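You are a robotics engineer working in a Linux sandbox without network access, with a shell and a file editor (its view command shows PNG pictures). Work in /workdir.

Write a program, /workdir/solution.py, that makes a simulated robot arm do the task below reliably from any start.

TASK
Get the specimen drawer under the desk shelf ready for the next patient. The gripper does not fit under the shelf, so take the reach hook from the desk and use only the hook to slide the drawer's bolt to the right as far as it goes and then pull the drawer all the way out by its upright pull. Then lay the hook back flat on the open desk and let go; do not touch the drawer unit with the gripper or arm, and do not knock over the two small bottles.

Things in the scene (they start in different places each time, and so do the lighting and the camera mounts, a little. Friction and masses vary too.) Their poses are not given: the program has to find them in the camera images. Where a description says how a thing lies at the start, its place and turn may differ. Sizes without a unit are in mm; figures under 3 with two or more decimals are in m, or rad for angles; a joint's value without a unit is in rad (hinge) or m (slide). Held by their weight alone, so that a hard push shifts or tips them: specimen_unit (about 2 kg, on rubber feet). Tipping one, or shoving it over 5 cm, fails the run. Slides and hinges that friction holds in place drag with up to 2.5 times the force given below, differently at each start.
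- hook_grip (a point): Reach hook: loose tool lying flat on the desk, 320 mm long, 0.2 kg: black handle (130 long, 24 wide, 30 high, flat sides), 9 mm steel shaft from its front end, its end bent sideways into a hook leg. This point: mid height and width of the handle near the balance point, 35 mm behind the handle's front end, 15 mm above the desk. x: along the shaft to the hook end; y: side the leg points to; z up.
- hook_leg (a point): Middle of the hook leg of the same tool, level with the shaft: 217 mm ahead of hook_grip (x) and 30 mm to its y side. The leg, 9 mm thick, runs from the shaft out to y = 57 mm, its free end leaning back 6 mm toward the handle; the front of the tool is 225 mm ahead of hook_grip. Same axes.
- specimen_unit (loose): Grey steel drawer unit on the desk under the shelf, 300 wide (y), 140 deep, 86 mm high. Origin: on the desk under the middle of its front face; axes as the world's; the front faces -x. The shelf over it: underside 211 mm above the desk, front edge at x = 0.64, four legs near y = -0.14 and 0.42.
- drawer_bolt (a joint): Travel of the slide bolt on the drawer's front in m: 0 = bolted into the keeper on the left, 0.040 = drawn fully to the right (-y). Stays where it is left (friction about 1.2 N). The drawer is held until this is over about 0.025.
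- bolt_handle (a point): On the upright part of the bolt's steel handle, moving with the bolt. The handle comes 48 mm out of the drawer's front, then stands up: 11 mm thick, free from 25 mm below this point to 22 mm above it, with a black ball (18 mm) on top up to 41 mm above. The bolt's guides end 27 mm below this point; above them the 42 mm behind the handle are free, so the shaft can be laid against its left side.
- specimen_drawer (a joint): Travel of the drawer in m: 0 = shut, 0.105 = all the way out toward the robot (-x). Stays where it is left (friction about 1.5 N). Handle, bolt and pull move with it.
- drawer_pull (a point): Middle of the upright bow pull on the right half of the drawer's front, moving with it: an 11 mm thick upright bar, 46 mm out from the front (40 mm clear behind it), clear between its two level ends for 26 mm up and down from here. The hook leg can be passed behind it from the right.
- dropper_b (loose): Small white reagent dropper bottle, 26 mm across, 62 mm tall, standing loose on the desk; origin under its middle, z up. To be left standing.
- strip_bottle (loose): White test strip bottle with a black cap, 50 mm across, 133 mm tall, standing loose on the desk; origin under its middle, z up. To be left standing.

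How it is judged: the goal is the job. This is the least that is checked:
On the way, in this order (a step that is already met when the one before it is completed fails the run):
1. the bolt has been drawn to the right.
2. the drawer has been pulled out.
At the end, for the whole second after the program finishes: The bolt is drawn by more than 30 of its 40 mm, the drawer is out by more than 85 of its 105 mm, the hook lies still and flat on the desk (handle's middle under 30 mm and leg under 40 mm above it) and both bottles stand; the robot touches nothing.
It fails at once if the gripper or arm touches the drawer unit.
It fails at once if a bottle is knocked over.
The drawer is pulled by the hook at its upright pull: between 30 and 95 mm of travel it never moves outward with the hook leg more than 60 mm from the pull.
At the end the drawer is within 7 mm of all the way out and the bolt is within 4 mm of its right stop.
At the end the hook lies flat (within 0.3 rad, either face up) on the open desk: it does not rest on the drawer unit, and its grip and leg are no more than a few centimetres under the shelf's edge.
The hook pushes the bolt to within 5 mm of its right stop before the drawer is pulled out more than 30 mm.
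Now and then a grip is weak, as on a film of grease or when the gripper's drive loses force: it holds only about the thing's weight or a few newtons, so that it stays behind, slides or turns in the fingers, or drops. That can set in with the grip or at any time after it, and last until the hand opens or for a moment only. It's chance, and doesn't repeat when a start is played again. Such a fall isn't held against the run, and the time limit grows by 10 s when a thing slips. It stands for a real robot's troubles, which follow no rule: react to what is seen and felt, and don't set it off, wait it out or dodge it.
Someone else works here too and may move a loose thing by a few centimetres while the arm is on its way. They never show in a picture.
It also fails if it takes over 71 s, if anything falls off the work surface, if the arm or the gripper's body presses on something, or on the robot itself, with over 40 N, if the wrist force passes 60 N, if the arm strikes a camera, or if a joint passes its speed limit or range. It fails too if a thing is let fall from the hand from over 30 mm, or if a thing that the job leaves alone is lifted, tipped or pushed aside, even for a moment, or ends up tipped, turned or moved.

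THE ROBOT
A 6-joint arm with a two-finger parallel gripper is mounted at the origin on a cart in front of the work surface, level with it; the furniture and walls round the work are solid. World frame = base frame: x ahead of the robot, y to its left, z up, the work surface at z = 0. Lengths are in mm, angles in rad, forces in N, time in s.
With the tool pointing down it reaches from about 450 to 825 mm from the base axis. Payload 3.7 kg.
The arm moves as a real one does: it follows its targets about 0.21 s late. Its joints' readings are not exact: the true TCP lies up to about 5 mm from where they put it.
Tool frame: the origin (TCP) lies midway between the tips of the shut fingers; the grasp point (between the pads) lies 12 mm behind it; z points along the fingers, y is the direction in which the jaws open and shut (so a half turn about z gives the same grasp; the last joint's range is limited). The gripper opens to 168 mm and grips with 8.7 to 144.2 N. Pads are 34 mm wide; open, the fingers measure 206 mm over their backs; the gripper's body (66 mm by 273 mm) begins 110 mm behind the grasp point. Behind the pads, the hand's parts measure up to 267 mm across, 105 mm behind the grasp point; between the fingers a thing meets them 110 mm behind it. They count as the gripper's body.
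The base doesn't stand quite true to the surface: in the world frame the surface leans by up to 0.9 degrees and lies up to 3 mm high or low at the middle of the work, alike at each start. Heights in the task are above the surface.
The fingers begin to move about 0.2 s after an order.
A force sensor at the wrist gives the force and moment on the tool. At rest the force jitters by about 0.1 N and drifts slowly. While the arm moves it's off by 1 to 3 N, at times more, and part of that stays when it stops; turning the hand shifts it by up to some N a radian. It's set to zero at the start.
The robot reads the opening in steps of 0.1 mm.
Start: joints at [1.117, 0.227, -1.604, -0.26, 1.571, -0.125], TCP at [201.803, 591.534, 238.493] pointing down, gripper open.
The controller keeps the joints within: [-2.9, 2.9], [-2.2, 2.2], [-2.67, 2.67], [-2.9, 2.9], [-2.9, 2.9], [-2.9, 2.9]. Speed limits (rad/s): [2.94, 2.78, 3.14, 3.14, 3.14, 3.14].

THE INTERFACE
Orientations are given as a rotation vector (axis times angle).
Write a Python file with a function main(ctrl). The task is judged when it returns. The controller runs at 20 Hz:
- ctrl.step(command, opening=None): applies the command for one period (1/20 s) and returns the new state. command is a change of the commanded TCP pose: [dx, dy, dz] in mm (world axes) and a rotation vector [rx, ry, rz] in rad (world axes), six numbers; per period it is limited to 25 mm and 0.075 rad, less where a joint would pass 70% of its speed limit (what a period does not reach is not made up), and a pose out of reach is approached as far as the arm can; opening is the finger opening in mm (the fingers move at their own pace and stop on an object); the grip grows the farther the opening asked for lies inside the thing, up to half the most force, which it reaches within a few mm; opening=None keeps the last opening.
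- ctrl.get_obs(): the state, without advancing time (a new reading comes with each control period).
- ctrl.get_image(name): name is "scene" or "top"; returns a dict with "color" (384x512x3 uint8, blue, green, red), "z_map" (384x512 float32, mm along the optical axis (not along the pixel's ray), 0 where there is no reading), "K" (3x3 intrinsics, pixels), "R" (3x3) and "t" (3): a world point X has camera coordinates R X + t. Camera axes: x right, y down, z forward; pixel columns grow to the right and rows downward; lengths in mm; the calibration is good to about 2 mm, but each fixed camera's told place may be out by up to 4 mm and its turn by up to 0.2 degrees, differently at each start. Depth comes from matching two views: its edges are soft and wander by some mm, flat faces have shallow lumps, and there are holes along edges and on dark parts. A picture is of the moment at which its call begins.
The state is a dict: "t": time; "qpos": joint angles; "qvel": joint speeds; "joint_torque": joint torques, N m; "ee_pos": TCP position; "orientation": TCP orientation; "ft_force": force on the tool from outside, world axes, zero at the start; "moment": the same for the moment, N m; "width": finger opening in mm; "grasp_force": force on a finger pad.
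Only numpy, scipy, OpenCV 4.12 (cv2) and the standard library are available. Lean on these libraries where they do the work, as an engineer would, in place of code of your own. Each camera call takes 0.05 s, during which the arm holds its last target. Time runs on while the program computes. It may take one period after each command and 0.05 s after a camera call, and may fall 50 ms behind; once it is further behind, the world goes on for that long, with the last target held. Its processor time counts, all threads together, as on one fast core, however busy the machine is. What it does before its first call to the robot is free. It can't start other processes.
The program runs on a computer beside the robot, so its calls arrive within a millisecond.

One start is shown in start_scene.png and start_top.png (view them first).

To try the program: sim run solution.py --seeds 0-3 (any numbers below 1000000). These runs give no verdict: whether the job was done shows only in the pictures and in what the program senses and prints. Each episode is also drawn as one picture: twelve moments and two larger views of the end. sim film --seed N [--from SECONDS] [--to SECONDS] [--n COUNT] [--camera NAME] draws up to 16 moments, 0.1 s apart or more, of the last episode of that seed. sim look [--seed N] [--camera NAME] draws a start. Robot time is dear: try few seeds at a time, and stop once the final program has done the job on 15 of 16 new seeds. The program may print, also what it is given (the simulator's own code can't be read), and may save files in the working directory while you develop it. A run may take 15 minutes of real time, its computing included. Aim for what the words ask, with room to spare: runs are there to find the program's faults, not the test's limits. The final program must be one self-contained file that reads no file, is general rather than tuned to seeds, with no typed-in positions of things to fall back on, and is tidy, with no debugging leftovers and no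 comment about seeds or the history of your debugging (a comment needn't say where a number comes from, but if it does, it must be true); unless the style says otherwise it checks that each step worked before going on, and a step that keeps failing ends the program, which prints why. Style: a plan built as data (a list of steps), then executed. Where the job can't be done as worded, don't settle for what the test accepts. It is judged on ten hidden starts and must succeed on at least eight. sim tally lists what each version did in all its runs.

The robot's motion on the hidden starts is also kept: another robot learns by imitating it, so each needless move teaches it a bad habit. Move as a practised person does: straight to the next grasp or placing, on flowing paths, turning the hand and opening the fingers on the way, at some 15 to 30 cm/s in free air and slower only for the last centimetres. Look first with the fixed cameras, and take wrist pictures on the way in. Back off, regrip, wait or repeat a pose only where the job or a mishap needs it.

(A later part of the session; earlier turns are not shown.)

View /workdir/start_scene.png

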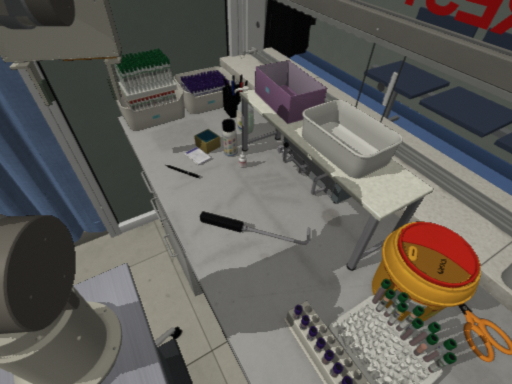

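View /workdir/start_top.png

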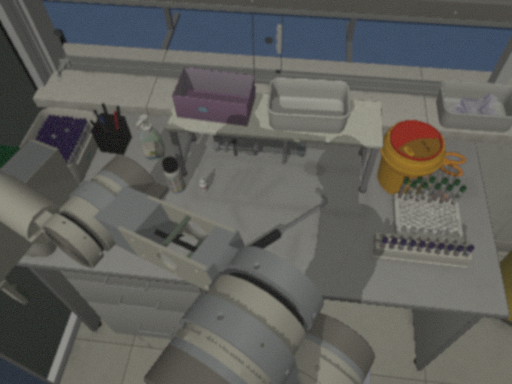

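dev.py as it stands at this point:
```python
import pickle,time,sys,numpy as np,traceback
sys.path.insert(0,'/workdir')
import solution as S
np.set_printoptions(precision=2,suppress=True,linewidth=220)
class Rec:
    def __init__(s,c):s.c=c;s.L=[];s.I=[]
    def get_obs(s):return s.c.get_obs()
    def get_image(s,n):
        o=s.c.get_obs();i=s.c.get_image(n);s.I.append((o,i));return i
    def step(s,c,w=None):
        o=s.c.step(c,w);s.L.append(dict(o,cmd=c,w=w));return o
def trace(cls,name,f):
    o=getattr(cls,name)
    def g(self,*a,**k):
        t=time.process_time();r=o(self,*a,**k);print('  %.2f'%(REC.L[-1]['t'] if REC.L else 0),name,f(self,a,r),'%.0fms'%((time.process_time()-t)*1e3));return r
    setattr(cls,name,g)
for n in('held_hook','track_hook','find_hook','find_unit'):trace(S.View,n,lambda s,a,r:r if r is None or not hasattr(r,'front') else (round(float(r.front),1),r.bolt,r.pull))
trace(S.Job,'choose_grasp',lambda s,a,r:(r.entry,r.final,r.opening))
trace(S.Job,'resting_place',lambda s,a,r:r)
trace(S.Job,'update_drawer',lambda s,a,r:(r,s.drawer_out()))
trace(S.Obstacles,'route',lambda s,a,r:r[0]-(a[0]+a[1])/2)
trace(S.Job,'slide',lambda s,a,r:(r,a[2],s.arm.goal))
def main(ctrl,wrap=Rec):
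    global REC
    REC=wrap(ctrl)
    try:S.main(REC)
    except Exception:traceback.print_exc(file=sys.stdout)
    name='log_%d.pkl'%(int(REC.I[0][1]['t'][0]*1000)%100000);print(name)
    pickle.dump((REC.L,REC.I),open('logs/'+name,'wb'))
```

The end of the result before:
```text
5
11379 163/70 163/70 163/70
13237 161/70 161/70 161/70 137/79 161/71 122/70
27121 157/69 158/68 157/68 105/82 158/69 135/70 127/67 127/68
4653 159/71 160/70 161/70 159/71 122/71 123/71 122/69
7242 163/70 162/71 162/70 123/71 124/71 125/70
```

```bash
cd /workdir && sim run solution.py --seeds 200-207 2>&1 | cut -c1-200
```

```text
seed 200: ran (18.22 s, 0.12 s of it while the program computed)
  peaks (forces smoothed over 0.04 s; joint_speed as a share of its limit): {'wrist_N': 23.99, 'joint_speed': 0.4}
  printed:
    Done: bolt pushed 41 mm to its stop, drawer out 105 mm.
seed 201: ran (19.21 s, 0.11 s of it while the program computed)
  peaks (forces smoothed over 0.04 s; joint_speed as a share of its limit): {'wrist_N': 23.88, 'joint_speed': 0.44}
  printed:
    Done: bolt pushed 35 mm to its stop, drawer out 105 mm.
seed 202: ran (19.17 s, 0.12 s of it while the program computed)
  peaks (forces smoothed over 0.04 s; joint_speed as a share of its limit): {'wrist_N': 23.54, 'joint_speed': 0.44}
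  printed:
    Done: bolt pushed 39 mm to its stop, drawer out 107 mm.
seed 203: ran (17.76 s, 0.11 s of it while the program computed)
  peaks (forces smoothed over 0.04 s; joint_speed as a share of its limit): {'wrist_N': 22.66, 'joint_speed': 0.26}; upsets: ['reach_hook was moved 23 mm at 2.6 s']
  printed:
    Done: bolt pushed 35 mm to its stop, drawer out 104 mm.
seed 204: ran (19.02 s, 0.07 s of it while the program computed)
  peaks (forces smoothed over 0.04 s; joint_speed as a share of its limit): {'wrist_N': 22.26, 'joint_speed': 0.45}
  printed:
    Trying again to find the hook and the drawer: the hook is not seen.
    Done: bolt pushed 38 mm to its stop, drawer out 105 mm.
seed 205: ran (20.36 s, 0.11 s of it while the program computed)
  peaks (forces smoothed over 0.04 s; joint_speed as a share of its limit): {'wrist_N': 25.12, 'joint_speed': 0.39}; upsets: ['reach_hook was moved 21 mm at 2.9 s']
  printed:
    Done: bolt pushed 38 mm to its stop, drawer out 105 mm.
seed 206: ran (17.35 s, 0.1 s of it while the program computed)
  peaks (forces smoothed over 0.04 s; joint_speed as a share of its limit): {'wrist_N': 23.36, 'joint_speed': 0.39}; upsets: ['reach_hook was moved 22 mm at 2.3 s']
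  printed:
    Done: bolt pushed 37 mm to its stop, drawer out 105 mm.
seed 207: ran (18.63 s, 0.13 s of it while the program computed)
  peaks (forces smoothed over 0.04 s; joint_speed as a share of its limit): {'wrist_N': 24.67, 'joint_speed': 0.41}; upsets: ['reach_hook was moved 16 mm at 2.3 s']
  printed:
    Done: bolt pushed 36 mm to its stop, drawer out 106 mm.
seed 200 drawn, picture: /workdir/pics/film_86_200.png
seed 201 drawn, picture: /workdir/pics/film_86_201.png
seed 202 drawn, picture: /workdir/pics/film_86_202.png
seed 203 drawn, picture: /workdir/pics/film_86_203.png
seed 204 drawn, picture: /workdir/pics/film_86_204.png
seed 205 drawn, picture: /workdir/pics/film_86_205.png
seed 206 drawn, picture: /workdir/pics/film_86_206.png
seed 207 drawn, picture: /workdir/pics/film_86_207.png
8 run
```

```bash
cd /workdir && sim run solution.py --seeds 208-215 2>&1 | cut -c1-200
```

View /workdir/pics/film_86_204.png

```text
seed 208: ran (19.22 s, 0.12 s of it while the program computed)
  peaks (forces smoothed over 0.04 s; joint_speed as a share of its limit): {'wrist_N': 25.92, 'joint_speed': 0.42}
  printed:
    Done: bolt pushed 39 mm to its stop, drawer out 106 mm.
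seed 209: ran (30.36 s, 0.11 s of it while the program computed)
  peaks (forces smoothed over 0.04 s; joint_speed as a share of its limit): {'wrist_N': 22.15, 'joint_speed': 0.42}
  printed:
    Trying again to check the result: the drawer is out only 66 mm.
    Trying again to pull the drawer out: the drawer came out only 84 mm.
    Done: bolt pushed 40 mm to its stop, drawer out 106 mm.
seed 210: ran (18.48 s, 0.13 s of it while the program computed)
  peaks (forces smoothed over 0.04 s; joint_speed as a share of its limit): {'wrist_N': 19.9, 'joint_speed': 0.39}; upsets: ['reach_hook was moved 23 mm at 2.8 s']
  printed:
    Done: bolt pushed 35 mm to its stop, drawer out 106 mm.
seed 211: ran (18.06 s, 0.11 s of it while the program computed)
  peaks (forces smoothed over 0.04 s; joint_speed as a share of its limit): {'wrist_N': 26.33, 'joint_speed': 0.35}; upsets: ['reach_hook was moved 22 mm at 2.4 s']
  printed:
    Done: bolt pushed 39 mm to its stop, drawer out 106 mm.
seed 212: ran (1.9 s, 0.4 s of it while the program computed)
  peaks (forces smoothed over 0.04 s; joint_speed as a share of its limit): {'wrist_N': 0.03, 'joint_speed': 0.0}
  printed:
    Trying again to pick up the hook: there is no room to take the handle.
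    Trying again to pick up the hook: there is no room to take the handle.
    Trying again to pick up the hook: there is no room to take the handle.
    Stopped: could not pick up the hook: there is no room to take the handle.
seed 213: ran (17.68 s, 0.08 s of it while the program computed)
  peaks (forces smoothed over 0.04 s; joint_speed as a share of its limit): {'wrist_N': 26.61, 'joint_speed': 0.4}
  printed:
    Done: bolt pushed 38 mm to its stop, drawer out 106 mm.
seed 214: ran (18.87 s, 0.07 s of it while the program computed)
  peaks (forces smoothed over 0.04 s; joint_speed as a share of its limit): {'wrist_N': 22.27, 'joint_speed': 0.42}; upsets: ['reach_hook was moved 24 mm at 2.2 s']
  printed:
    Done: bolt pushed 37 mm to its stop, drawer out 104 mm.
seed 215: ran (1.67 s, 0.17 s of it while the program computed)
  peaks (forces smoothed over 0.04 s; joint_speed as a share of its limit): {'wrist_N': 0.03, 'joint_speed': 0.0}
  printed:
    Trying again to pick up the hook: there is no room to take the handle.
    Trying again to pick up the hook: there is no room to take the handle.
    Trying again to pick up the hook: there is no room to take the handle.
    Stopped: could not pick up the hook: there is no room to take the handle.
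seed 208 drawn, picture: /workdir/pics/film_94_208.png
seed 209 drawn, picture: /workdir/pics/film_94_209.png
seed 210 drawn, picture: /workdir/pics/film_94_210.png
seed 211 drawn, picture: /workdir/pics/film_94_211.png
seed 213 drawn, picture: /workdir/pics/film_94_213.png
seed 214 drawn, picture: /workdir/pics/film_94_214.png
8 run
```

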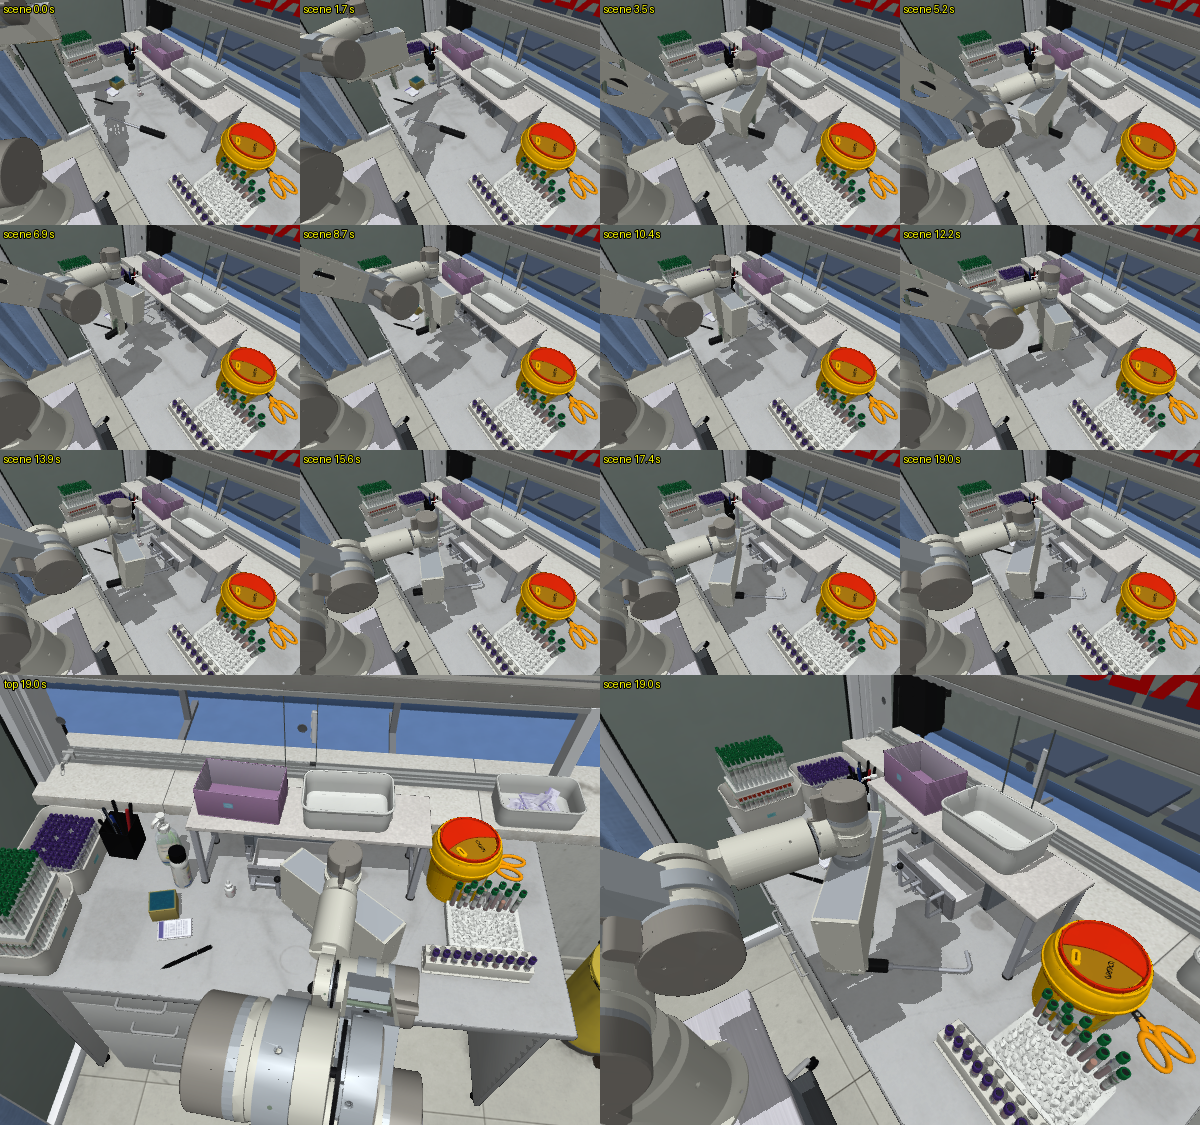

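```bash
cd /workdir && cat grab.py; ls; sim run dev.py --seeds 212,215 2>&1 | cut -c1-200; sim look --seed 212; sim look --seed 215
```

View /workdir/pics/film_94_209.png

```text
import numpy as np, pickle, os, time
def main(ctrl):
    d={'obs':ctrl.get_obs()}
    for n in('scene','top'):
        d[n]=[ctrl.get_image(n) for _ in range(3)]
    k=int(time.time_ns()%10**9)
    pickle.dump(d,open(f'data/s{k}.pkl','wb'))
a.png
b.png
chk.py
com.py
cov.py
d2.py
d3.py
d4.py
data
dbg.py
dev.py
ed.py
f.py
g.py
g2.py
grab.py
inj.py
logs
off.py
p1.py
p2.py
pics
prev_solution.bak
probe.pkl
probe.py
solution.py
sp.py
start_scene.png
start_top.png
t2.py
v.py
v1.py
v2.py
v3.py
v4.py
seed 212: ran (1.98 s, 0.48 s of it while the program computed)
  peaks (forces smoothed over 0.04 s; joint_speed as a share of its limit): {'wrist_N': 0.03, 'joint_speed': 0.0}
  printed:
      0.00 find_hook [543.63 -95.19  13.33   1.59  -0.01] 120ms
      0.00 find_unit (762.7, array([714.66, 252.13,  70.71]), array([716.66,  95.52,  50.89])) 8ms
    Trying again to pick up the hook: there is no room to take the handle.
      0.00 track_hook [543.25 -94.37  13.76   1.58  -0.01] 41ms
      0.00 find_unit (761.9, array([713.91, 251.36,  71.29]), array([715.91,  93.44,  52.28])) 8ms
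    Trying again to pick up the hook: there is no room to take the handle.
      0.00 track_hook [543.88 -93.73  14.27   1.59  -0.01] 24ms
      0.00 find_unit (762.6, array([714.57, 252.31,  70.62]), array([716.57,  94.51,  49.7 ])) 7ms
    Trying again to pick up the hook: there is no room to take the handle.
      0.00 track_hook [543.58 -94.93  13.89   1.58  -0.01] 30ms
      0.00 find_unit (761.9, array([713.92, 251.7 ,  71.23]), array([715.92,  93.85,  50.31])) 7ms
    Stopped: could not pick up the hook: there is no room to take the handle.
    log_32671.pkl
seed 215: ran (1.73 s, 0.23 s of it while the program computed)
  peaks (forces smoothed over 0.04 s; joint_speed as a share of its limit): {'wrist_N': 0.03, 'joint_speed': 0.0}
  printed:
      0.00 find_hook [574.25 -84.2   14.99   1.6    0.01] 136ms
      0.00 find_unit (768.8, array([720.79, 239.18,  70.51]), array([722.79,  82.89,  46.33])) 6ms
    Trying again to pick up the hook: there is no room to take the handle.
      0.00 track_hook [574.05 -85.63  15.28   1.59   0.01] 28ms
      0.00 find_unit (770.2, array([722.21, 240.73,  69.03]), array([724.21,  83.8 ,  43.83])) 4ms
    Trying again to pick up the hook: there is no room to take the handle.
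      0.00 track_hook [574.32 -83.94  14.59   1.6    0.  ] 32ms
      0.00 find_unit (769.9, array([721.93, 240.58,  69.17]), array([723.93,  84.44,  43.17])) 4ms
    Trying again to pick up the hook: there is no room to take the handle.
      0.00 track_hook [574.79 -84.08  15.22   1.6    0.01] 32ms
      0.00 find_unit (769.3, array([721.27, 239.82,  69.74]), array([723.27,  82.3 ,  46.95])) 8ms
    Stopped: could not pick up the hook: there is no room to take the handle.
    log_21398.pkl
2 run
picture: /workdir/pics/look_2.png
picture: /workdir/pics/look_3.png
```

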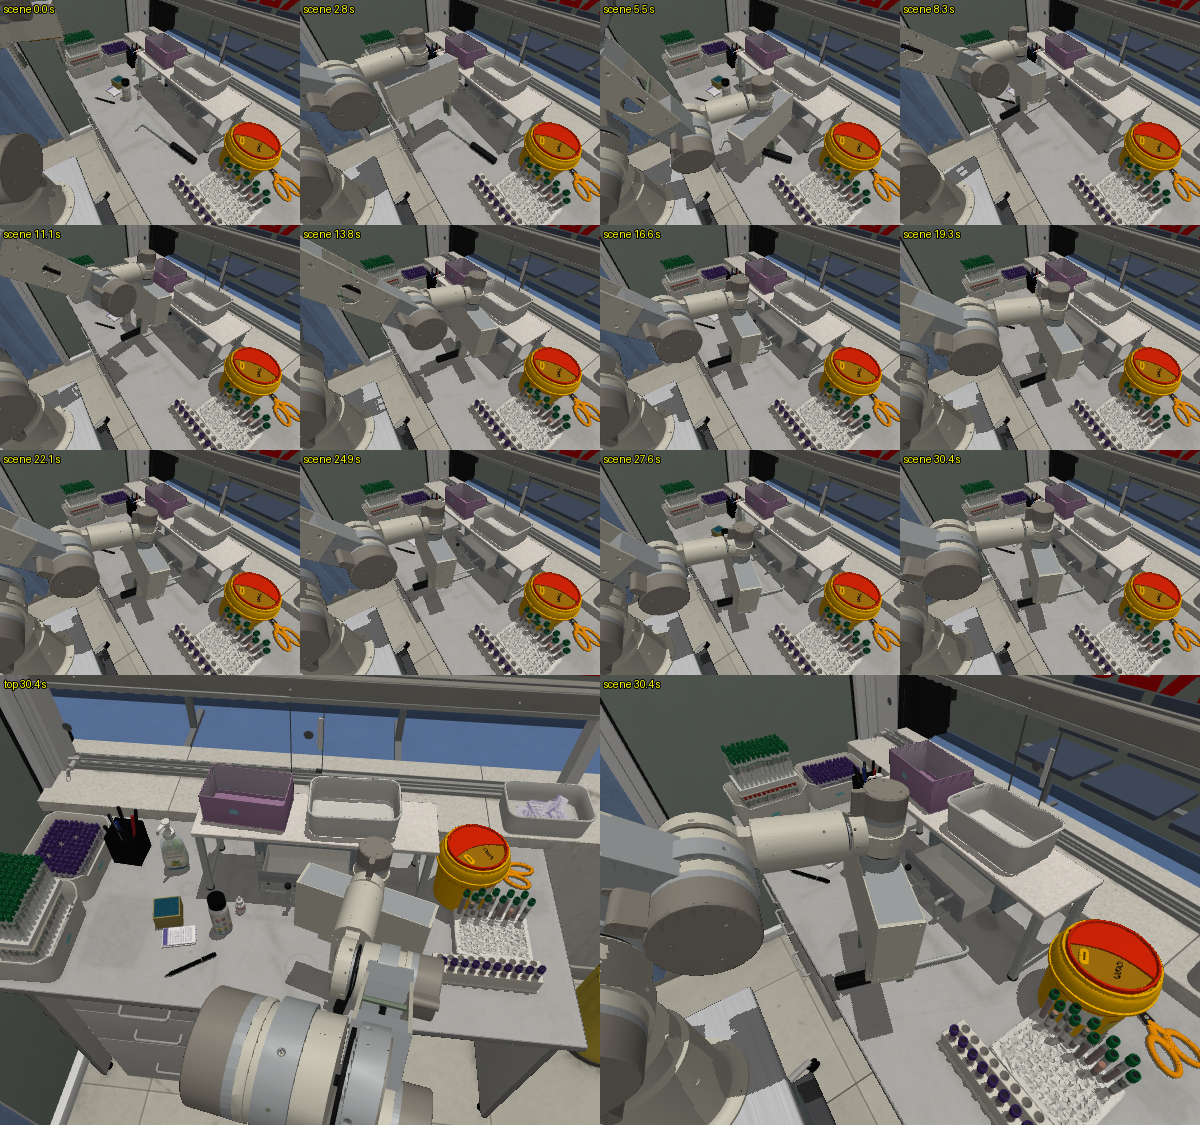

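View /workdir/pics/look_2.png

```bash
cd /workdir && cat cov.py off.py; ls data | wc -l; sim run dev.py --seeds 209 2>&1 | cut -c1-200
```

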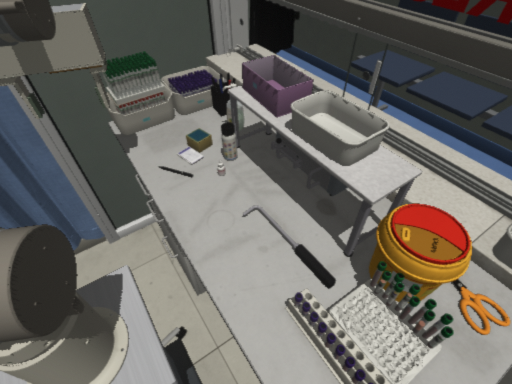

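```text
exec(open('g.py').read().split('for k in')[0])
for k in range(20):
    J=S.Job(C(pickle.load(open(f'data/s{k}.pkl','rb')),0));J.survey();g=J.choose_grasp();J.grip=S.grip_of(g.final,g.drawn);print(J.bolt_yaw(),end=' ')
J=S.Job(C(pickle.load(open(f'data/s0.pkl','rb')),0));J.survey()
print()
for yaw in np.arange(-3,3.1,.3):
    s=''
    for x in range(400,641,20):
        r='.'
        for y in (130,60,200,0):
            h=np.array([x,y,15,yaw,0]);P=S.place(h,S.HOOK_BALLS[:,:3])
            if P[:,0].max()>650 or P[:,0].min()<320 or J.obstacles.slack(h,S.HOOK_BALLS)<0:continue
            J.hook=h
            try:
                g=J.choose_grasp();r='u' if g.entry[3]==g.final[3] else 's'
                try:J.obstacles.route(J.arm.goal,g.above,S.hand_balls(g.opening))
                except S.Failure:r='R'
            except S.Failure:r='X'
            break
        s+=r
    print('%5.1f'%yaw,s)
import pickle,time,numpy as np,cv2,solution as S
np.set_printoptions(precision=2,suppress=True,linewidth=220)
class C:
    def __init__(s,d,j):s.d=d;s.j=j
    def get_obs(s):return s.d['obs']
    def get_image(s,n):return s.d[n][s.j]
H=[]
for k in range(20):
    d=pickle.load(open(f'data/s{k}.pkl','rb'))
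    for j in(0,1):
        J=S.Job(C(d,j));t=time.process_time()
        try:
            J.survey();t1=time.process_time();g=J.choose_grasp();r=J.obstacles.route(J.arm.goal,g.above,S.hand_balls(g.opening))
            print(k,J.hook,'%.1f'%J.unit.front,J.unit.bolt[1:],J.unit.pull[1:],'%.1f'%(J.unit.bolt-J.unit.pull)[1],'| %.0f %.0f ms'%((t1-t)*1e3,(time.process_time()-t1)*1e3),round(np.hypot(*(g.final-J.hook)[:2])),g.entry[3]-g.final[3],g.entry[4],g.opening,r[0]-(J.arm.goal+r[1])/2)
        except S.Failure as e: print(k,e,J.hook)
    H.append(cv2.resize(cv2.applyColorMap(np.clip(np.where(J.obstacles.height>11,J.obstacles.height+40,0),0,255).astype('u1'),cv2.COLORMAP_TURBO)[::-1,::-1],None,fx=2,fy=2,interpolation=0))
cv2.imwrite('a.png',np.vstack([np.hstack(H[i:i+4]) for i in range(0,20,4)]))
20
seed 209: ran (26.79 s, 0.09 s of it while the program computed)
  peaks (forces smoothed over 0.04 s; joint_speed as a share of its limit): {'wrist_N': 22.42, 'joint_speed': 0.42}
  printed:
      0.00 find_hook [543.32 -67.94  14.74   1.82   0.  ] 103ms
      0.00 find_unit (751.1, array([703.12, 238.09,  70.2 ]), array([705.12,  76.45,  52.62])) 8ms
      0.00 choose_grasp (array([487.95, -93.53,  12.04,   1.82,   0.12]), array([480.48, -64.48,  12.04,   1.82,   0.12]), np.float64(166.0)) 69ms
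      0.00 route [0. 0. 0. 0. 0.] 0ms
      1.64 track_hook [542.64 -69.1   14.88   1.82   0.  ] 33ms
      3.24 track_hook [542.99 -66.74  15.04   1.83   0.  ] 23ms
      3.59 track_hook [542.54 -64.61  13.77   1.8    0.01] 31ms
      5.99 route [ 0.  0. 30.  0.  0.] 4ms
      6.94 find_unit None 4ms
      6.94 route [0. 0. 0. 0. 0.] 0ms
      8.44 held_hook [-26.64  -0.48  -1.74   0.    -0.12] 52ms
    Trying again to draw the bolt: the hook's leg shifted 38 mm in the hand.
      8.54 held_hook [-25.26   1.09  -2.28   0.    -0.12] 13ms
      8.54 resting_place [431.16 181.97  14.25   0.24   0.12] 11ms
      8.54 route [0. 0. 0. 0. 0.] 0ms
      11.34 track_hook [409.59 178.69  14.81   0.24   0.01] 27ms
      11.34 find_unit (750.8, array([702.8 , 237.85,  70.37]), array([704.8 ,  76.21,  51.93])) 7ms
      11.34 choose_grasp (array([390.18, 173.88,  10.  ,   0.24,   0.  ]), array([390.18, 173.88,  10.  ,   0.24,   0.  ]), 64.0) 58ms
      11.34 route [0. 0. 0. 0. 0.] 0ms
      11.49 track_hook [401.29 176.73  14.6    0.25  -0.01] 30ms
      11.69 track_hook [408.69 177.73  14.12   0.23   0.  ] 24ms
      12.04 track_hook [407.52 178.09  14.21   0.26  -0.01] 24ms
      13.54 route [0. 0. 0. 0. 0.] 0ms
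      13.74 find_unit (750.6, array([702.62, 237.63,  70.74]), array([704.62,  76.65,  52.14])) 8ms
      13.74 route [0. 0. 0. 0. 0.] 0ms
      14.49 held_hook [22.9   3.49  3.53  0.    0.01] 16ms
      14.49 find_unit (751.2, array([703.21, 238.31,  70.01]), array([705.21,  74.31,  51.57])) 4ms
      16.79 slide ((True, np.float64(39.87609778986155)), np.float64(40.0), array([486.38, 203.68,  92.27,   0.  ,   0.1 ])) 79ms
      16.84 find_unit (751.2, array([703.21, 199.46,  69.78]), array([705.21,  76.95,  50.57])) 7ms
      18.29 held_hook [17.24  0.57  3.73  0.   -0.02] 18ms
      18.29 find_unit (750.9, array([702.92, 199.13,  70.09]), array([704.92,  75.43,  41.37])) 8ms
      20.64 update_drawer (True, np.float32(25.091614)) 0ms
      21.09 update_drawer (True, np.float32(61.75891)) 4ms
      22.39 slide ((True, np.float64(106.15511164996849)), np.float32(105.0), array([374.08,  94.57,  57.05,  -0.2 ,   0.1 ])) 157ms
      22.44 update_drawer (True, np.float32(105.07147)) 4ms
      22.84 resting_place [395.08  21.32  11.6   -0.68   0.02] 20ms
      22.84 route [0. 0. 0. 0. 0.] 4ms
      25.44 track_hook [408.92   8.85  13.37  -0.66  -0.01] 27ms
      25.44 update_drawer (True, np.float32(105.13629)) 4ms
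    Done: bolt pushed 39 mm to its stop, drawer out 105 mm.
    log_31219.pkl
seed 209 drawn, picture: /workdir/pics/film_97_209.png
1 run
```

```bash
cd /workdir && cat > n.py <<'E'
import pickle,numpy as np,cv2,solution as S
np.set_printoptions(precision=2,suppress=True,linewidth=220)
class C:
    def __init__(s,o,i):s.o=o;s.i=i
    def get_obs(s):return s.o
    def get_image(s,n):return s.i
H=[]
for id in(32671,21398,31219):
    L,I=pickle.load(open(f'logs/log_{id}.pkl','rb'))
    J=S.Job(C(*I[0]));J.survey();sl=J.obstacles.slack
    print(id,J.hook,'lying',sl(J.hook,S.HOOK_BALLS))
    rows=[]
    for g in S.grasps(J.hook):
        r=S.in_reach(np.array([g.above,g.entry,g.final])).all()
        v=[min(sl(g.entry,S.BODY_EDGES),sl(g.final,S.BODY_EDGES)),sl(np.linspace(J.hook,g.drawn,6),S.HOOK_BALLS).min(),sl(np.linspace(g.above,g.entry,3),S.hand_balls(g.opening)).min(),sl(np.linspace(g.entry,g.final,6),S.hand_balls(64)).min()]
        rows.append((min(v[0],v[2],v[3]),r,np.array(v),g.entry,g.final,g.opening))
    rows.sort(key=lambda r:-r[0])
    for r in rows[:8]:print(r)
    print([r for r in rows if r[1]][:3])
    h=J.obstacles.height
    im=cv2.applyColorMap(np.clip(np.where(h>11,h+40,0),0,255).astype('u1'),cv2.COLORMAP_TURBO)
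    for c in zip(*J.obstacles.cells(S.place(J.hook,S.HOOK_BALLS[:,:3]))):im[c]=255
    H.append(cv2.resize(im[::-1,::-1],None,fx=4,fy=4,interpolation=0))
cv2.imwrite('a.png',np.vstack(H))
E
python3 n.py
```

View /workdir/a.png

```text
32671 [543.63 -95.19  13.33   1.59  -0.01] lying 15.0
(np.float64(19.93799591064453), np.True_, array([ 25.98, -35.  ,  19.94,  21.97]), array([532.29, -52.99,  19.35,   0.74,  -0.55]), array([395.41, -80.3 ,  10.  ,   1.59,   0.  ]), 166.0)
(np.float64(19.93799591064453), np.False_, array([ 25.98, -35.  ,  19.94,  21.97]), array([532.29, -52.99,  19.35,   0.74,  -0.55]), array([383.36, -77.47,  10.  ,   1.59,   0.  ]), 166.0)
(np.float64(19.93799591064453), np.True_, array([ 32.98, -30.  ,  19.94,  20.  ]), array([553.17, -41.08,  19.35,   0.49,  -0.55]), array([407.45, -83.12,  10.  ,   1.59,   0.  ]), 166.0)
(np.float64(19.93799591064453), np.True_, array([ 32.98, -35.  ,  19.94,  25.  ]), array([553.17, -41.08,  19.35,   0.49,  -0.55]), array([395.41, -80.3 ,  10.  ,   1.59,   0.  ]), 166.0)
(np.float64(19.93799591064453), np.False_, array([ 32.98, -35.  ,  19.94,  27.95]), array([553.17, -41.08,  19.35,   0.49,  -0.55]), array([383.36, -77.47,  10.  ,   1.59,   0.  ]), 166.0)
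(np.float64(16.968997955322266), np.True_, array([ 25.98, -30.  ,  19.94,  16.97]), array([532.29, -52.99,  19.35,   0.74,  -0.55]), array([419.49, -85.95,  10.  ,   1.59,   0.  ]), 166.0)
(np.float64(16.968997955322266), np.True_, array([ 25.98, -30.  ,  19.94,  16.97]), array([532.29, -52.99,  19.35,   0.74,  -0.55]), array([407.45, -83.12,  10.  ,   1.59,   0.  ]), 166.0)
(np.float64(15.968997955322266), np.False_, array([ 15.97, -35.  ,  15.97,  15.97]), array([516.47, -65.34,  18.5 ,   0.94,  -0.5 ]), array([383.36, -77.47,  10.  ,   1.59,   0.  ]), 166.0)
[(np.float64(19.93799591064453), np.True_, array([ 25.98, -35.  ,  19.94,  21.97]), array([532.29, -52.99,  19.35,   0.74,  -0.55]), array([395.41, -80.3 ,  10.  ,   1.59,   0.  ]), 166.0), (np.float64(19.93799591064453), np.True_, array([ 32.98, -30.  ,  19.94,  20.  ]), array([553.17, -41.08,  19.35,   0.49,  -0.55]), array([407.45, -83.12,  10.  ,   1.59,   0.  ]), 166.0), (np.float64(19.93799591064453), np.True_, array([ 32.98, -35.  ,  19.94,  25.  ]), array([553.17, -41.08,  19.35,   0.49,  -0.55]), array([395.41, -80.3 ,  10.  ,   1.59,   0.  ]), 166.0)]
21398 [574.25 -84.2   14.99   1.6    0.01] lying 25.0
(np.float64(0.9844989776611328), np.True_, array([  6.97, -35.  ,   1.95,   0.98]), array([583.07, -29.96,  19.35,   0.5 ,  -0.55]), array([ 414.85, -108.56,   10.  ,    1.6 ,    0.  ]), 166.0)
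(np.float64(0.0), np.True_, array([  6.97, -20.  ,   1.95,   0.  ]), array([583.07, -29.96,  19.35,   0.5 ,  -0.55]), array([425.84, -71.25,  10.  ,   1.6 ,   0.  ]), 166.0)
(np.float64(0.0), np.True_, array([  6.97, -19.02,   1.95,   0.  ]), array([583.07, -29.96,  19.35,   0.5 ,  -0.55]), array([413.76, -68.58,  10.  ,   1.6 ,   0.  ]), 166.0)
(np.float64(-1.1451797485351562), np.True_, array([  6.97, -35.  ,   1.95,  -1.15]), array([583.07, -29.96,  19.35,   0.5 ,  -0.55]), array([ 426.85, -108.23,   10.  ,    1.6 ,    0.  ]), 166.0)
(np.float64(-5.0), np.True_, array([ -2.02, -35.  ,  -2.02,  -5.  ]), array([562.35, -42.15,  19.35,   0.75,  -0.55]), array([ 426.85, -108.23,   10.  ,    1.6 ,    0.  ]), 166.0)
(np.float64(-5.0), np.True_, array([ -2.02, -35.  ,  -2.02,  -5.  ]), array([562.35, -42.15,  19.35,   0.75,  -0.55]), array([ 414.85, -108.56,   10.  ,    1.6 ,    0.  ]), 166.0)
(np.float64(-5.0), np.True_, array([  6.97, -19.02,   1.95,  -5.  ]), array([583.07, -29.96,  19.35,   0.5 ,  -0.55]), array([437.91, -73.92,  10.  ,   1.6 ,   0.  ]), 166.0)
(np.float64(-5.145398139953613), np.True_, array([  6.97, -35.  ,   1.95,  -5.15]), array([583.07, -29.96,  19.35,   0.5 ,  -0.55]), array([ 438.84, -107.91,   10.  ,    1.6 ,    0.  ]), 166.0)
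[(np.float64(0.9844989776611328), np.True_, array([  6.97, -35.  ,   1.95,   0.98]), array([583.07, -29.96,  19.35,   0.5 ,  -0.55]), array([ 414.85, -108.56,   10.  ,    1.6 ,    0.  ]), 166.0), (np.float64(0.0), np.True_, array([  6.97, -20.  ,   1.95,   0.  ]), array([583.07, -29.96,  19.35,   0.5 ,  -0.55]), array([425.84, -71.25,  10.  ,   1.6 ,   0.  ]), 166.0), (np.float64(0.0), np.True_, array([  6.97, -19.02,   1.95,   0.  ]), array([583.07, -29.96,  19.35,   0.5 ,  -0.55]), array([413.76, -68.58,  10.  ,   1.6 ,   0.  ]), 166.0)]
31219 [543.32 -67.94  14.74   1.82   0.  ] lying 40.0
(np.float64(12.953498840332031), np.True_, array([ 15.  , -25.  ,  15.  ,  12.95]), array([539.87, -13.11,  19.35,   0.72,  -0.55]), array([395.75, -88.32,  10.  ,   1.82,   0.  ]), 166.0)
(np.float64(12.953498840332031), np.False_, array([ 15.  , -24.02,  15.  ,  12.95]), array([539.87, -13.11,  19.35,   0.72,  -0.55]), array([383.38, -88.4 ,  10.  ,   1.82,   0.  ]), 166.0)
(np.float64(9.0), np.True_, array([ 15., -35.,  15.,   9.]), array([539.87, -13.11,  19.35,   0.72,  -0.55]), array([ 404.96, -124.16,   10.  ,    1.82,    0.  ]), 166.0)
(np.float64(8.968999862670898), np.True_, array([ 15.  , -24.02,  15.  ,   8.97]), array([539.87, -13.11,  19.35,   0.72,  -0.55]), array([420.49, -88.16,  10.  ,   1.82,   0.  ]), 166.0)
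(np.float64(8.968999862670898), np.True_, array([ 15.  , -25.  ,  15.  ,   8.97]), array([539.87, -13.11,  19.35,   0.72,  -0.55]), array([408.12, -88.24,  10.  ,   1.82,   0.  ]), 166.0)
(np.float64(7.0664777815197795), np.True_, array([  7.84, -25.  ,   7.07,   7.84]), array([ 490.19, -102.25,   14.25,    1.82,    0.25]), array([469.96, -87.83,  10.  ,   1.82,   0.  ]), 166.0)
(np.float64(7.0664777815197795), np.True_, array([  7.84, -24.02,   7.07,   7.84]), array([ 490.19, -102.25,   14.25,    1.82,    0.25]), array([457.59, -87.91,  10.  ,   1.82,   0.  ]), 166.0)
(np.float64(7.0664777815197795), np.True_, array([  7.84, -24.02,   7.07,   7.84]), array([ 490.19, -102.25,   14.25,    1.82,    0.25]), array([445.22, -88.  ,  10.  ,   1.82,   0.  ]), 166.0)
[(np.float64(12.953498840332031), np.True_, array([ 15.  , -25.  ,  15.  ,  12.95]), array([539.87, -13.11,  19.35,   0.72,  -0.55]), array([395.75, -88.32,  10.  ,   1.82,   0.  ]), 166.0), (np.float64(9.0), np.True_, array([ 15., -35.,  15.,   9.]), array([539.87, -13.11,  19.35,   0.72,  -0.55]), array([ 404.96, -124.16,   10.  ,    1.82,    0.  ]), 166.0), (np.float64(8.968999862670898), np.True_, array([ 15.  , -24.02,  15.  ,   8.97]), array([539.87, -13.11,  19.35,   0.72,  -0.55]), array([420.49, -88.16,  10.  ,   1.82,   0.  ]), 166.0)]
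```

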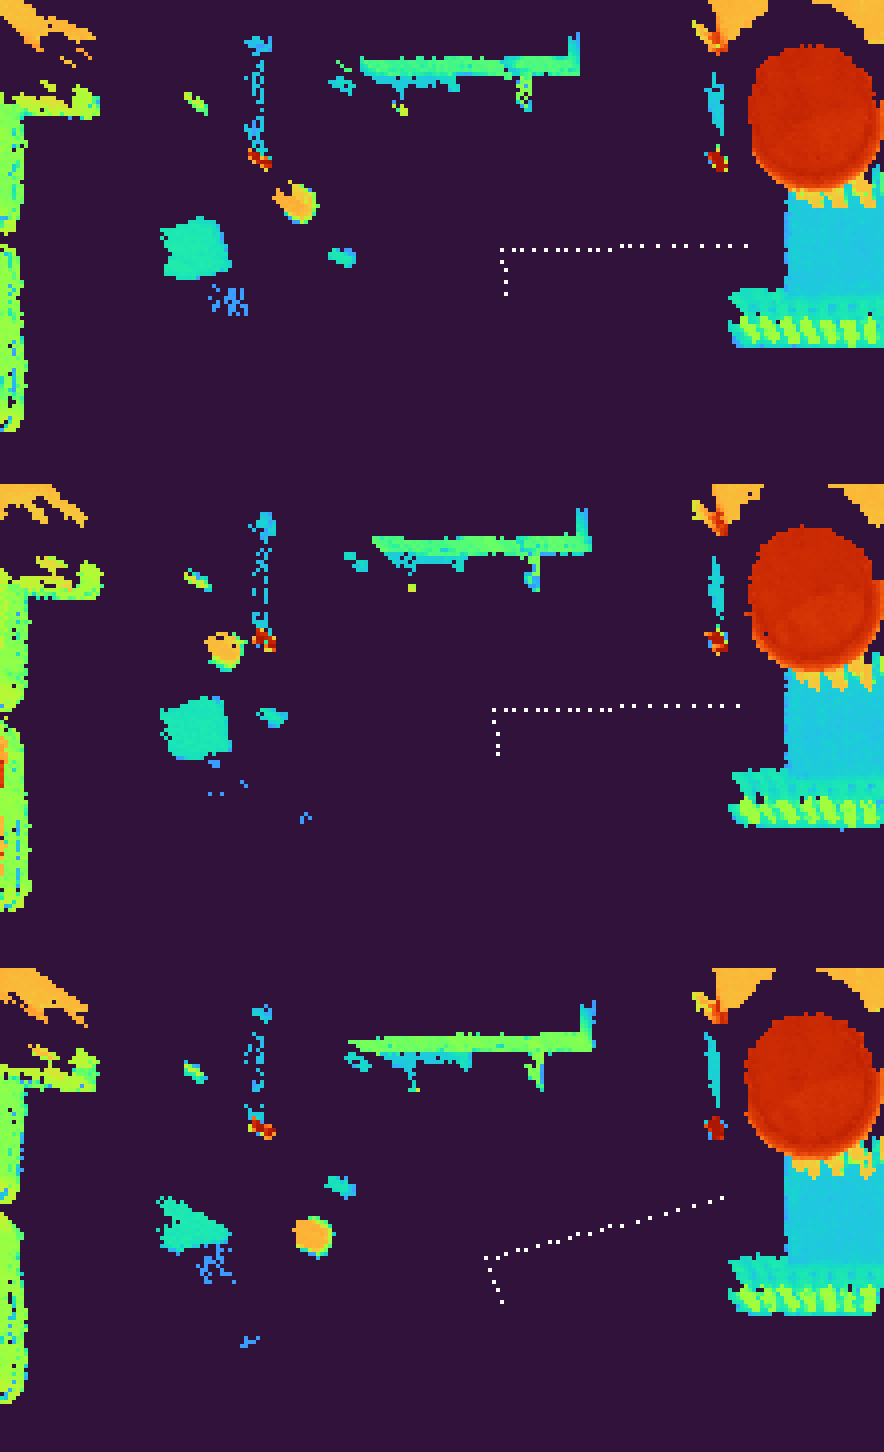

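```bash
cd /workdir && mkdir -p data2 && cat > grab2.py <<'E'
import pickle, time
def main(ctrl):
    d={'obs':ctrl.get_obs(),'scene':[ctrl.get_image('scene') for _ in range(2)]}
    k=int(d['scene'][0]['t'][0]*1000)%100000
    pickle.dump(d,open(f'data2/s{k}.pkl','wb'));print('id',k)
E
sim run grab2.py --seeds 204,209,212,215,300-339 2>&1 | grep -E '^seed [0-9]+: |id ' | sed -E 's/: ran.*//' | paste - - | awk '{print $2,$4}' > ids.txt; wc -l ids.txt
cat > off2.py <<'E'
import pickle,time,sys,numpy as np,cv2,solution as S
np.set_printoptions(precision=2,suppress=True,linewidth=220)
class C:
    def __init__(s,d,j):s.d=d;s.j=j
    def get_obs(s):return s.d['obs']
    def get_image(s,n):return s.d[n][s.j]
F={k:f'data/s{k}.pkl' for k in range(20)}
for l in open('ids.txt'):a,b=l.split();F[int(a)]=f'data2/s{b}.pkl'
def job(k,j=0):
    J=S.Job(C(pickle.load(open(F[k],'rb')),j));J.survey();return J
if __name__=='__main__':
  for k in F:
    for j in(0,1):
        J=None
        try:
            J=job(k,j);t1=time.process_time();g=J.choose_grasp();r=J.obstacles.route(J.arm.goal,g.above,S.hand_balls(g.opening))
            if j==0:print(k,J.hook[[0,1,3]],'%.0f ms'%((time.process_time()-t1)*1e3),'hook moves',(g.drawn-J.hook)[[0,1,3]],'grip %.0f'%S.grip_of(g.final,g.drawn)[0],'entry turn %.2f lean %.2f open %.0f'%(g.entry[3]-J.hook[3],g.entry[4],g.opening))
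        except S.Failure as e: print(k,j,e,J and J.hook)
E
python3 off2.py
```

```text
44 ids.txt
0 [494.61 101.49   1.08] 61 ms hook moves [0. 0. 0.] grip 20 entry turn 0.00 lean 0.00 open 64
1 [440.04  39.42   1.18] 55 ms hook moves [0. 0. 0.] grip 20 entry turn 0.00 lean 0.00 open 64
2 [461.96  56.87   0.84] 51 ms hook moves [0. 0. 0.] grip 20 entry turn 0.00 lean 0.00 open 64
3 [424.79  38.36   0.37] 67 ms hook moves [0. 0. 0.] grip 20 entry turn 0.00 lean 0.00 open 64
4 [519.18  30.49   2.13] 60 ms hook moves [-38.13 -23.9    0.  ] grip 20 entry turn 0.00 lean 0.00 open 136
5 [514.99 105.1    2.17] 62 ms hook moves [-33.02 -22.58   0.  ] grip 20 entry turn 0.00 lean 0.00 open 126
6 [551.74  15.55   1.65] 82 ms hook moves [-75.78  -5.73   0.  ] grip 20 entry turn 0.25 lean 0.30 open 166
7 [539.01  80.22   2.16] 59 ms hook moves [-41.63 -27.69   0.  ] grip 11 entry turn 0.00 lean 0.12 open 146
8 [507.7   36.4    1.12] 54 ms hook moves [-13.51   6.52   0.  ] grip 20 entry turn 0.00 lean 0.00 open 76
9 [505.06  74.31   1.66] 58 ms hook moves [-19.93  -1.71   0.  ] grip 20 entry turn 0.00 lean 0.00 open 86
10 [541.6  -30.4    1.39] 55 ms hook moves [-54.11   9.84   0.  ] grip 20 entry turn 0.00 lean 0.00 open 156
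11 [531.11 -89.27   1.96] 87 ms hook moves [-32.44 -13.13   0.  ] grip -10 entry turn 0.00 lean 0.20 open 116
12 [434.69  45.31   0.71] 56 ms hook moves [0. 0. 0.] grip 20 entry turn 0.00 lean 0.00 open 64
13 [425.68  32.45   0.91] 50 ms hook moves [0. 0. 0.] grip 20 entry turn 0.00 lean 0.00 open 64
14 [535.61  99.09   2.15] 56 ms hook moves [-50.11 -33.     0.  ] grip 11 entry turn 0.00 lean 0.00 open 166
15 [600.06 129.97  -1.88] 67 ms hook moves [-164.63    9.78    0.  ] grip 20 entry turn -0.65 lean 0.50 open 166
16 [520.85  58.49   1.97] 74 ms hook moves [-41.39 -17.65   0.  ] grip 20 entry turn 0.00 lean 0.00 open 136
17 [441.91 124.69   1.7 ] 50 ms hook moves [0. 0. 0.] grip 20 entry turn 0.00 lean 0.00 open 64
18 [451.9    9.07   1.24] 48 ms hook moves [0. 0. 0.] grip 20 entry turn 0.00 lean 0.00 open 64
19 [473.61 -15.44   1.63] 54 ms hook moves [0. 0. 0.] grip 20 entry turn 0.00 lean 0.00 open 64
204 0 the hook is not seen None
209 [543.32 -67.94   1.82] 62 ms hook moves [-65.58  14.12   0.  ] grip 11 entry turn 0.00 lean 0.12 open 166
212 0 there is no room to take the handle [543.63 -95.19  13.33   1.59  -0.01]
212 1 there is no room to take the handle [543.84 -93.54  14.23   1.59  -0.  ]
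215 0 there is no room to take the handle [574.25 -84.2   14.99   1.6    0.01]
215 1 there is no room to take the handle [574.63 -84.01  15.43   1.6    0.01]
300 [537.11  79.26   1.94] 53 ms hook moves [-55.89 -21.82   0.  ] grip 11 entry turn 0.00 lean 0.00 open 166
301 [414.86  80.07   0.84] 51 ms hook moves [0. 0. 0.] grip 20 entry turn 0.00 lean 0.00 open 64
302 [425.39  46.46   0.69] 49 ms hook moves [0. 0. 0.] grip 20 entry turn 0.00 lean 0.00 open 64
303 [502.33  46.35   1.57] 54 ms hook moves [-15.   0.   0.] grip 20 entry turn 0.00 lean 0.00 open 76
304 [432.21 126.4    0.66] 50 ms hook moves [0. 0. 0.] grip 20 entry turn 0.00 lean 0.00 open 64
305 [426.62 107.07   1.18] 52 ms hook moves [0. 0. 0.] grip 20 entry turn 0.00 lean 0.00 open 64
306 [463.6  -11.72   0.8 ] 51 ms hook moves [0. 0. 0.] grip 20 entry turn 0.00 lean 0.00 open 64
307 [408.81 115.37   0.79] 49 ms hook moves [0. 0. 0.] grip 20 entry turn 0.00 lean 0.00 open 64
308 [517.72 111.1   -1.47] 51 ms hook moves [-29.85  -3.03   0.  ] grip 20 entry turn 0.00 lean 0.00 open 106
309 [490.52  23.02   1.8 ] 51 ms hook moves [-9.74 -2.26  0.  ] grip 20 entry turn 0.00 lean 0.00 open 66
310 [499.41  61.54  -1.37] 57 ms hook moves [-9.81 -1.96  0.  ] grip 20 entry turn 0.00 lean 0.00 open 66
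311 [450.39  53.48  -1.25] 55 ms hook moves [0. 0. 0.] grip 20 entry turn 0.00 lean 0.00 open 64
312 [507.34  40.38   1.57] 53 ms hook moves [-20.     0.03   0.  ] grip 20 entry turn 0.00 lean 0.00 open 86
313 [570.74 108.42   1.43] 97 ms hook moves [-84.09  34.01   0.  ] grip 20 entry turn -0.65 lean -0.50 open 166
314 [491.3   41.81   0.74] 50 ms hook moves [0. 0. 0.] grip 20 entry turn 0.00 lean 0.00 open 64
315 [572.62 147.68   1.82] 58 ms hook moves [-115.45   -0.17    0.  ] grip 20 entry turn 0.45 lean 0.40 open 166
316 [505.32  68.89   2.11] 53 ms hook moves [-25.69 -15.49   0.  ] grip 20 entry turn 0.00 lean 0.00 open 106
317 [444.87  51.8    1.34] 49 ms hook moves [0. 0. 0.] grip 20 entry turn 0.00 lean 0.00 open 64
318 [415.21  67.71  -0.9 ] 52 ms hook moves [0. 0. 0.] grip 20 entry turn 0.00 lean 0.00 open 64
319 [515.56  78.4    2.07] 53 ms hook moves [-35.17 -19.05   0.  ] grip 20 entry turn 0.00 lean 0.00 open 126
320 [451.33  83.74   1.92] 56 ms hook moves [0. 0. 0.] grip 20 entry turn 0.00 lean 0.00 open 64
321 [502.92  77.84  -1.53] 49 ms hook moves [-14.99  -0.62   0.  ] grip 20 entry turn 0.00 lean 0.00 open 76
322 [430.22  76.69   1.02] 50 ms hook moves [0. 0. 0.] grip 20 entry turn 0.00 lean 0.00 open 64
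323 [437.38 -20.04   0.66] 51 ms hook moves [0. 0. 0.] grip 20 entry turn 0.00 lean 0.00 open 64
324 [474.45  25.9    1.1 ] 52 ms hook moves [0. 0. 0.] grip 20 entry turn 0.00 lean 0.00 open 64
325 [530.51 -46.68   1.92] 54 ms hook moves [-51.66 -18.88   0.  ] grip 20 entry turn 0.00 lean 0.00 open 156
326 [483.56 116.15   1.47] 53 ms hook moves [0. 0. 0.] grip 20 entry turn 0.00 lean 0.00 open 64
327 [454.56  78.87   0.83] 52 ms hook moves [0. 0. 0.] grip 20 entry turn 0.00 lean 0.00 open 64
328 [505.18  88.12  -1.34] 56 ms hook moves [-14.62  -3.36   0.  ] grip 20 entry turn 0.00 lean 0.00 open 76
329 [463.99  62.96  -1.36] 49 ms hook moves [0. 0. 0.] grip 20 entry turn 0.00 lean 0.00 open 64
330 [505.19  95.44  -1.6 ] 49 ms hook moves [-19.99   0.57   0.  ] grip 20 entry turn 0.00 lean 0.00 open 86
331 [457.55  78.64   0.91] 47 ms hook moves [0. 0. 0.] grip 20 entry turn 0.00 lean 0.00 open 64
332 [540.64  71.72   1.22] 49 ms hook moves [-46.98  17.12   0.  ] grip 20 entry turn 0.00 lean 0.00 open 146
333 [534.3  100.05   1.66] 49 ms hook moves [-49.79  -4.62   0.  ] grip 20 entry turn 0.00 lean 0.00 open 146
334 [506.75  66.22   2.05] 48 ms hook moves [-26.67 -13.74   0.  ] grip 20 entry turn 0.00 lean 0.00 open 106
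335 0 there is no room to take the handle [571.16 -13.28  14.02   2.25   0.  ]
335 1 there is no room to take the handle [570.98 -13.29  14.18   2.24   0.  ]
336 [454.76  19.31   1.52] 49 ms hook moves [0. 0. 0.] grip 20 entry turn 0.00 lean 0.00 open 64
337 [519.28  46.33   1.71] 51 ms hook moves [-39.61  -5.59   0.  ] grip 20 entry turn 0.00 lean 0.00 open 126
338 [463.06 100.04   1.64] 49 ms hook moves [0. 0. 0.] grip 20 entry turn 0.00 lean 0.00 open 64
339 [452.68  -1.66   0.91] 45 ms hook moves [0. 0. 0.] grip 20 entry turn 0.00 lean 0.00 open 64
```

```bash
cd /workdir && python3 - <<'E'
import pickle,numpy as np
np.set_printoptions(precision=1,suppress=True,linewidth=200)
L,I=pickle.load(open('logs/log_31219.pkl','rb'))
for o in L:
    if 3.6<o['t']<6.3:print('%.2f'%o['t'],o['ee_pos'],'%.1f %.1f'%(o['width'],o['w']),'%.1f'%o['grasp_force'],o['ft_force'])
E
sim film --seed 209 --from 3.9 --to 6.3 --n 12 --camera top
```

```text
3.69 [483.2 -82.3  64.7] 166.0 166.0 0.0 [ 0.2 -1.5 -0.9]
3.74 [484.2 -86.4  60.8] 166.0 166.0 0.0 [ 0.3 -1.4 -1.7]
3.79 [485.2 -89.3  57.6] 166.0 166.0 0.0 [ 0.2 -1.1 -0.7]
3.84 [486.3 -91.3  54.7] 166.0 166.0 0.0 [ 0.3 -0.7  0.3]
3.89 [487.2 -92.6  51.5] 166.0 166.0 0.0 [-0.5 -0.8 -0.1]
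3.94 [488.1 -93.4  48.2] 166.0 166.0 0.0 [ 0.4 -0.3  0. ]
3.99 [488.8 -93.8  44.7] 166.0 166.0 0.0 [ 0.8 -0.2  0.7]
4.04 [489.  -94.   40.9] 166.0 166.0 0.0 [-0.1  0.3  0.1]
4.09 [488.9 -94.   37.1] 166.0 166.0 0.0 [-0.2 -0.2 -0.2]
4.14 [488.9 -94.   33.4] 166.0 166.0 0.0 [ 0.   0.3 -0.2]
4.19 [488.9 -94.   29.9] 166.0 166.0 0.0 [ 0.3  0.4 -0.1]
4.24 [488.8 -94.   26.3] 166.0 166.0 0.0 [-0.4  0.6 -0.5]
4.29 [488.5 -94.   22.8] 166.0 166.0 0.0 [ 0.3  0.2 -0.6]
4.34 [488.2 -94.   19.6] 166.0 166.0 0.0 [-0.  -0.3 -0.5]
4.39 [487.9 -93.9  16.9] 166.0 166.0 0.0 [-0.2 -0.2 -0.3]
4.44 [487.7 -93.9  14.8] 166.0 166.0 0.0 [ 0.  -0.  -0.8]
4.49 [487.7 -93.9  13.4] 166.0 164.9 0.0 [-0.3 -0.5 -0.6]
4.54 [487.7 -93.8  12.5] 166.0 162.8 0.0 [-0.2 -0.2 -0.4]
4.59 [487.8 -93.6  12.1] 166.0 159.6 0.0 [-0.4 -0.2 -0.3]
4.64 [488.  -93.2  12.1] 166.0 155.3 0.0 [-0.2 -0.3 -0.3]
4.69 [488.  -92.7  12.1] 165.3 149.9 0.0 [ 0.1 -0.6  0.1]
4.74 [487.9 -91.9  12. ] 163.7 143.5 0.0 [-0.2 -0.2  0.2]
4.79 [487.5 -90.8  11.7] 161.2 136.0 0.0 [-0.2 -0.1  0.6]
4.84 [487.  -89.5  11.4] 157.7 128.5 0.0 [-0.4  0.  -0. ]
4.89 [486.6 -88.   11.2] 153.3 121.0 0.0 [-0.5  0.1 -0.4]
4.94 [486.2 -86.5  11.2] 147.9 113.5 0.0 [-0.3 -0.5 -0.5]
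4.99 [485.8 -84.9  11.3] 141.8 106.0 0.6 [ 0.9 -0.7 -0.6]
5.04 [485.5 -83.2  11.4] 134.6 98.5 0.1 [ 0.4 -0.4 -0.2]
5.09 [485.1 -81.6  11.5] 127.3 91.0 0.1 [ 0.1 -0.7 -0.1]
5.14 [484.7 -79.9  11.5] 119.9 83.5 0.1 [ 0.4 -0.2 -0.2]
5.19 [484.3 -78.3  11.6] 112.4 76.0 0.1 [ 0.9 -0.3 -0. ]
5.24 [483.9 -76.7  11.6] 104.8 68.5 0.1 [ 0.3 -0.1  0.1]
5.29 [483.4 -75.   11.6] 97.4 12.0 0.1 [ 0.1 -0.   0. ]
5.34 [483.  -73.4  11.6] 89.9 12.0 0.1 [-0.2  0.   0.2]
5.39 [482.6 -71.7  11.6] 82.3 12.0 0.1 [ 0.3 -0.5  0.1]
5.44 [482.2 -70.2  11.7] 74.9 12.0 0.1 [0.1 0.  0.1]
5.49 [481.8 -68.8  11.7] 67.3 12.0 0.1 [-0.1 -0.3  0.3]
5.54 [481.5 -67.6  11.7] 59.6 12.0 0.1 [0.3 0.1 0.1]
5.59 [481.3 -66.6  11.7] 51.8 12.0 0.1 [0.2 0.2 0.3]
5.64 [481.1 -65.8  11.7] 44.1 12.0 0.1 [ 0.5 -0.1  0.3]
5.69 [480.9 -65.3  11.7] 36.4 12.0 1.9 [-0.  -0.8  0.6]
5.74 [480.9 -65.   11.7] 28.6 12.0 6.4 [0.4 0.6 0.4]
5.79 [480.8 -64.9  11.8] 23.8 12.0 72.0 [ 1.2 -0.1  0.1]
5.84 [480.8 -64.9  11.8] 23.8 12.0 72.0 [ 0.3 -1.   0.6]
5.89 [480.7 -64.9  11.8] 23.8 12.0 72.0 [ 0.3 -0.9  0.7]
5.94 [480.7 -64.8  11.8] 23.8 12.0 72.0 [-0.1 -0.5 -2. ]
5.99 [480.5 -64.8  11.9] 23.8 12.0 72.0 [-0.5 -0.3 -2.5]
6.04 [480.  -64.6  12.2] 23.8 12.0 72.0 [-0.7 -0.3 -2.7]
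6.09 [479.5 -64.4  13.3] 23.8 12.0 72.0 [-0.4 -1.  -2.7]
6.14 [478.9 -64.   15.4] 23.8 12.0 72.0 [-0.6 -1.1 -3.4]
6.19 [478.5 -63.1  18.6] 23.8 12.0 72.0 [-0.1 -1.5 -2.9]
6.24 [478.2 -61.5  22.9] 23.8 12.0 72.0 [-0.5 -1.  -1.8]
6.29 [478.1 -59.1  27.9] 23.8 12.0 72.0 [ 0.3 -0.5 -3.3]
picture: /workdir/pics/part_3_209.png
```

View /workdir/pics/part_3_209.png

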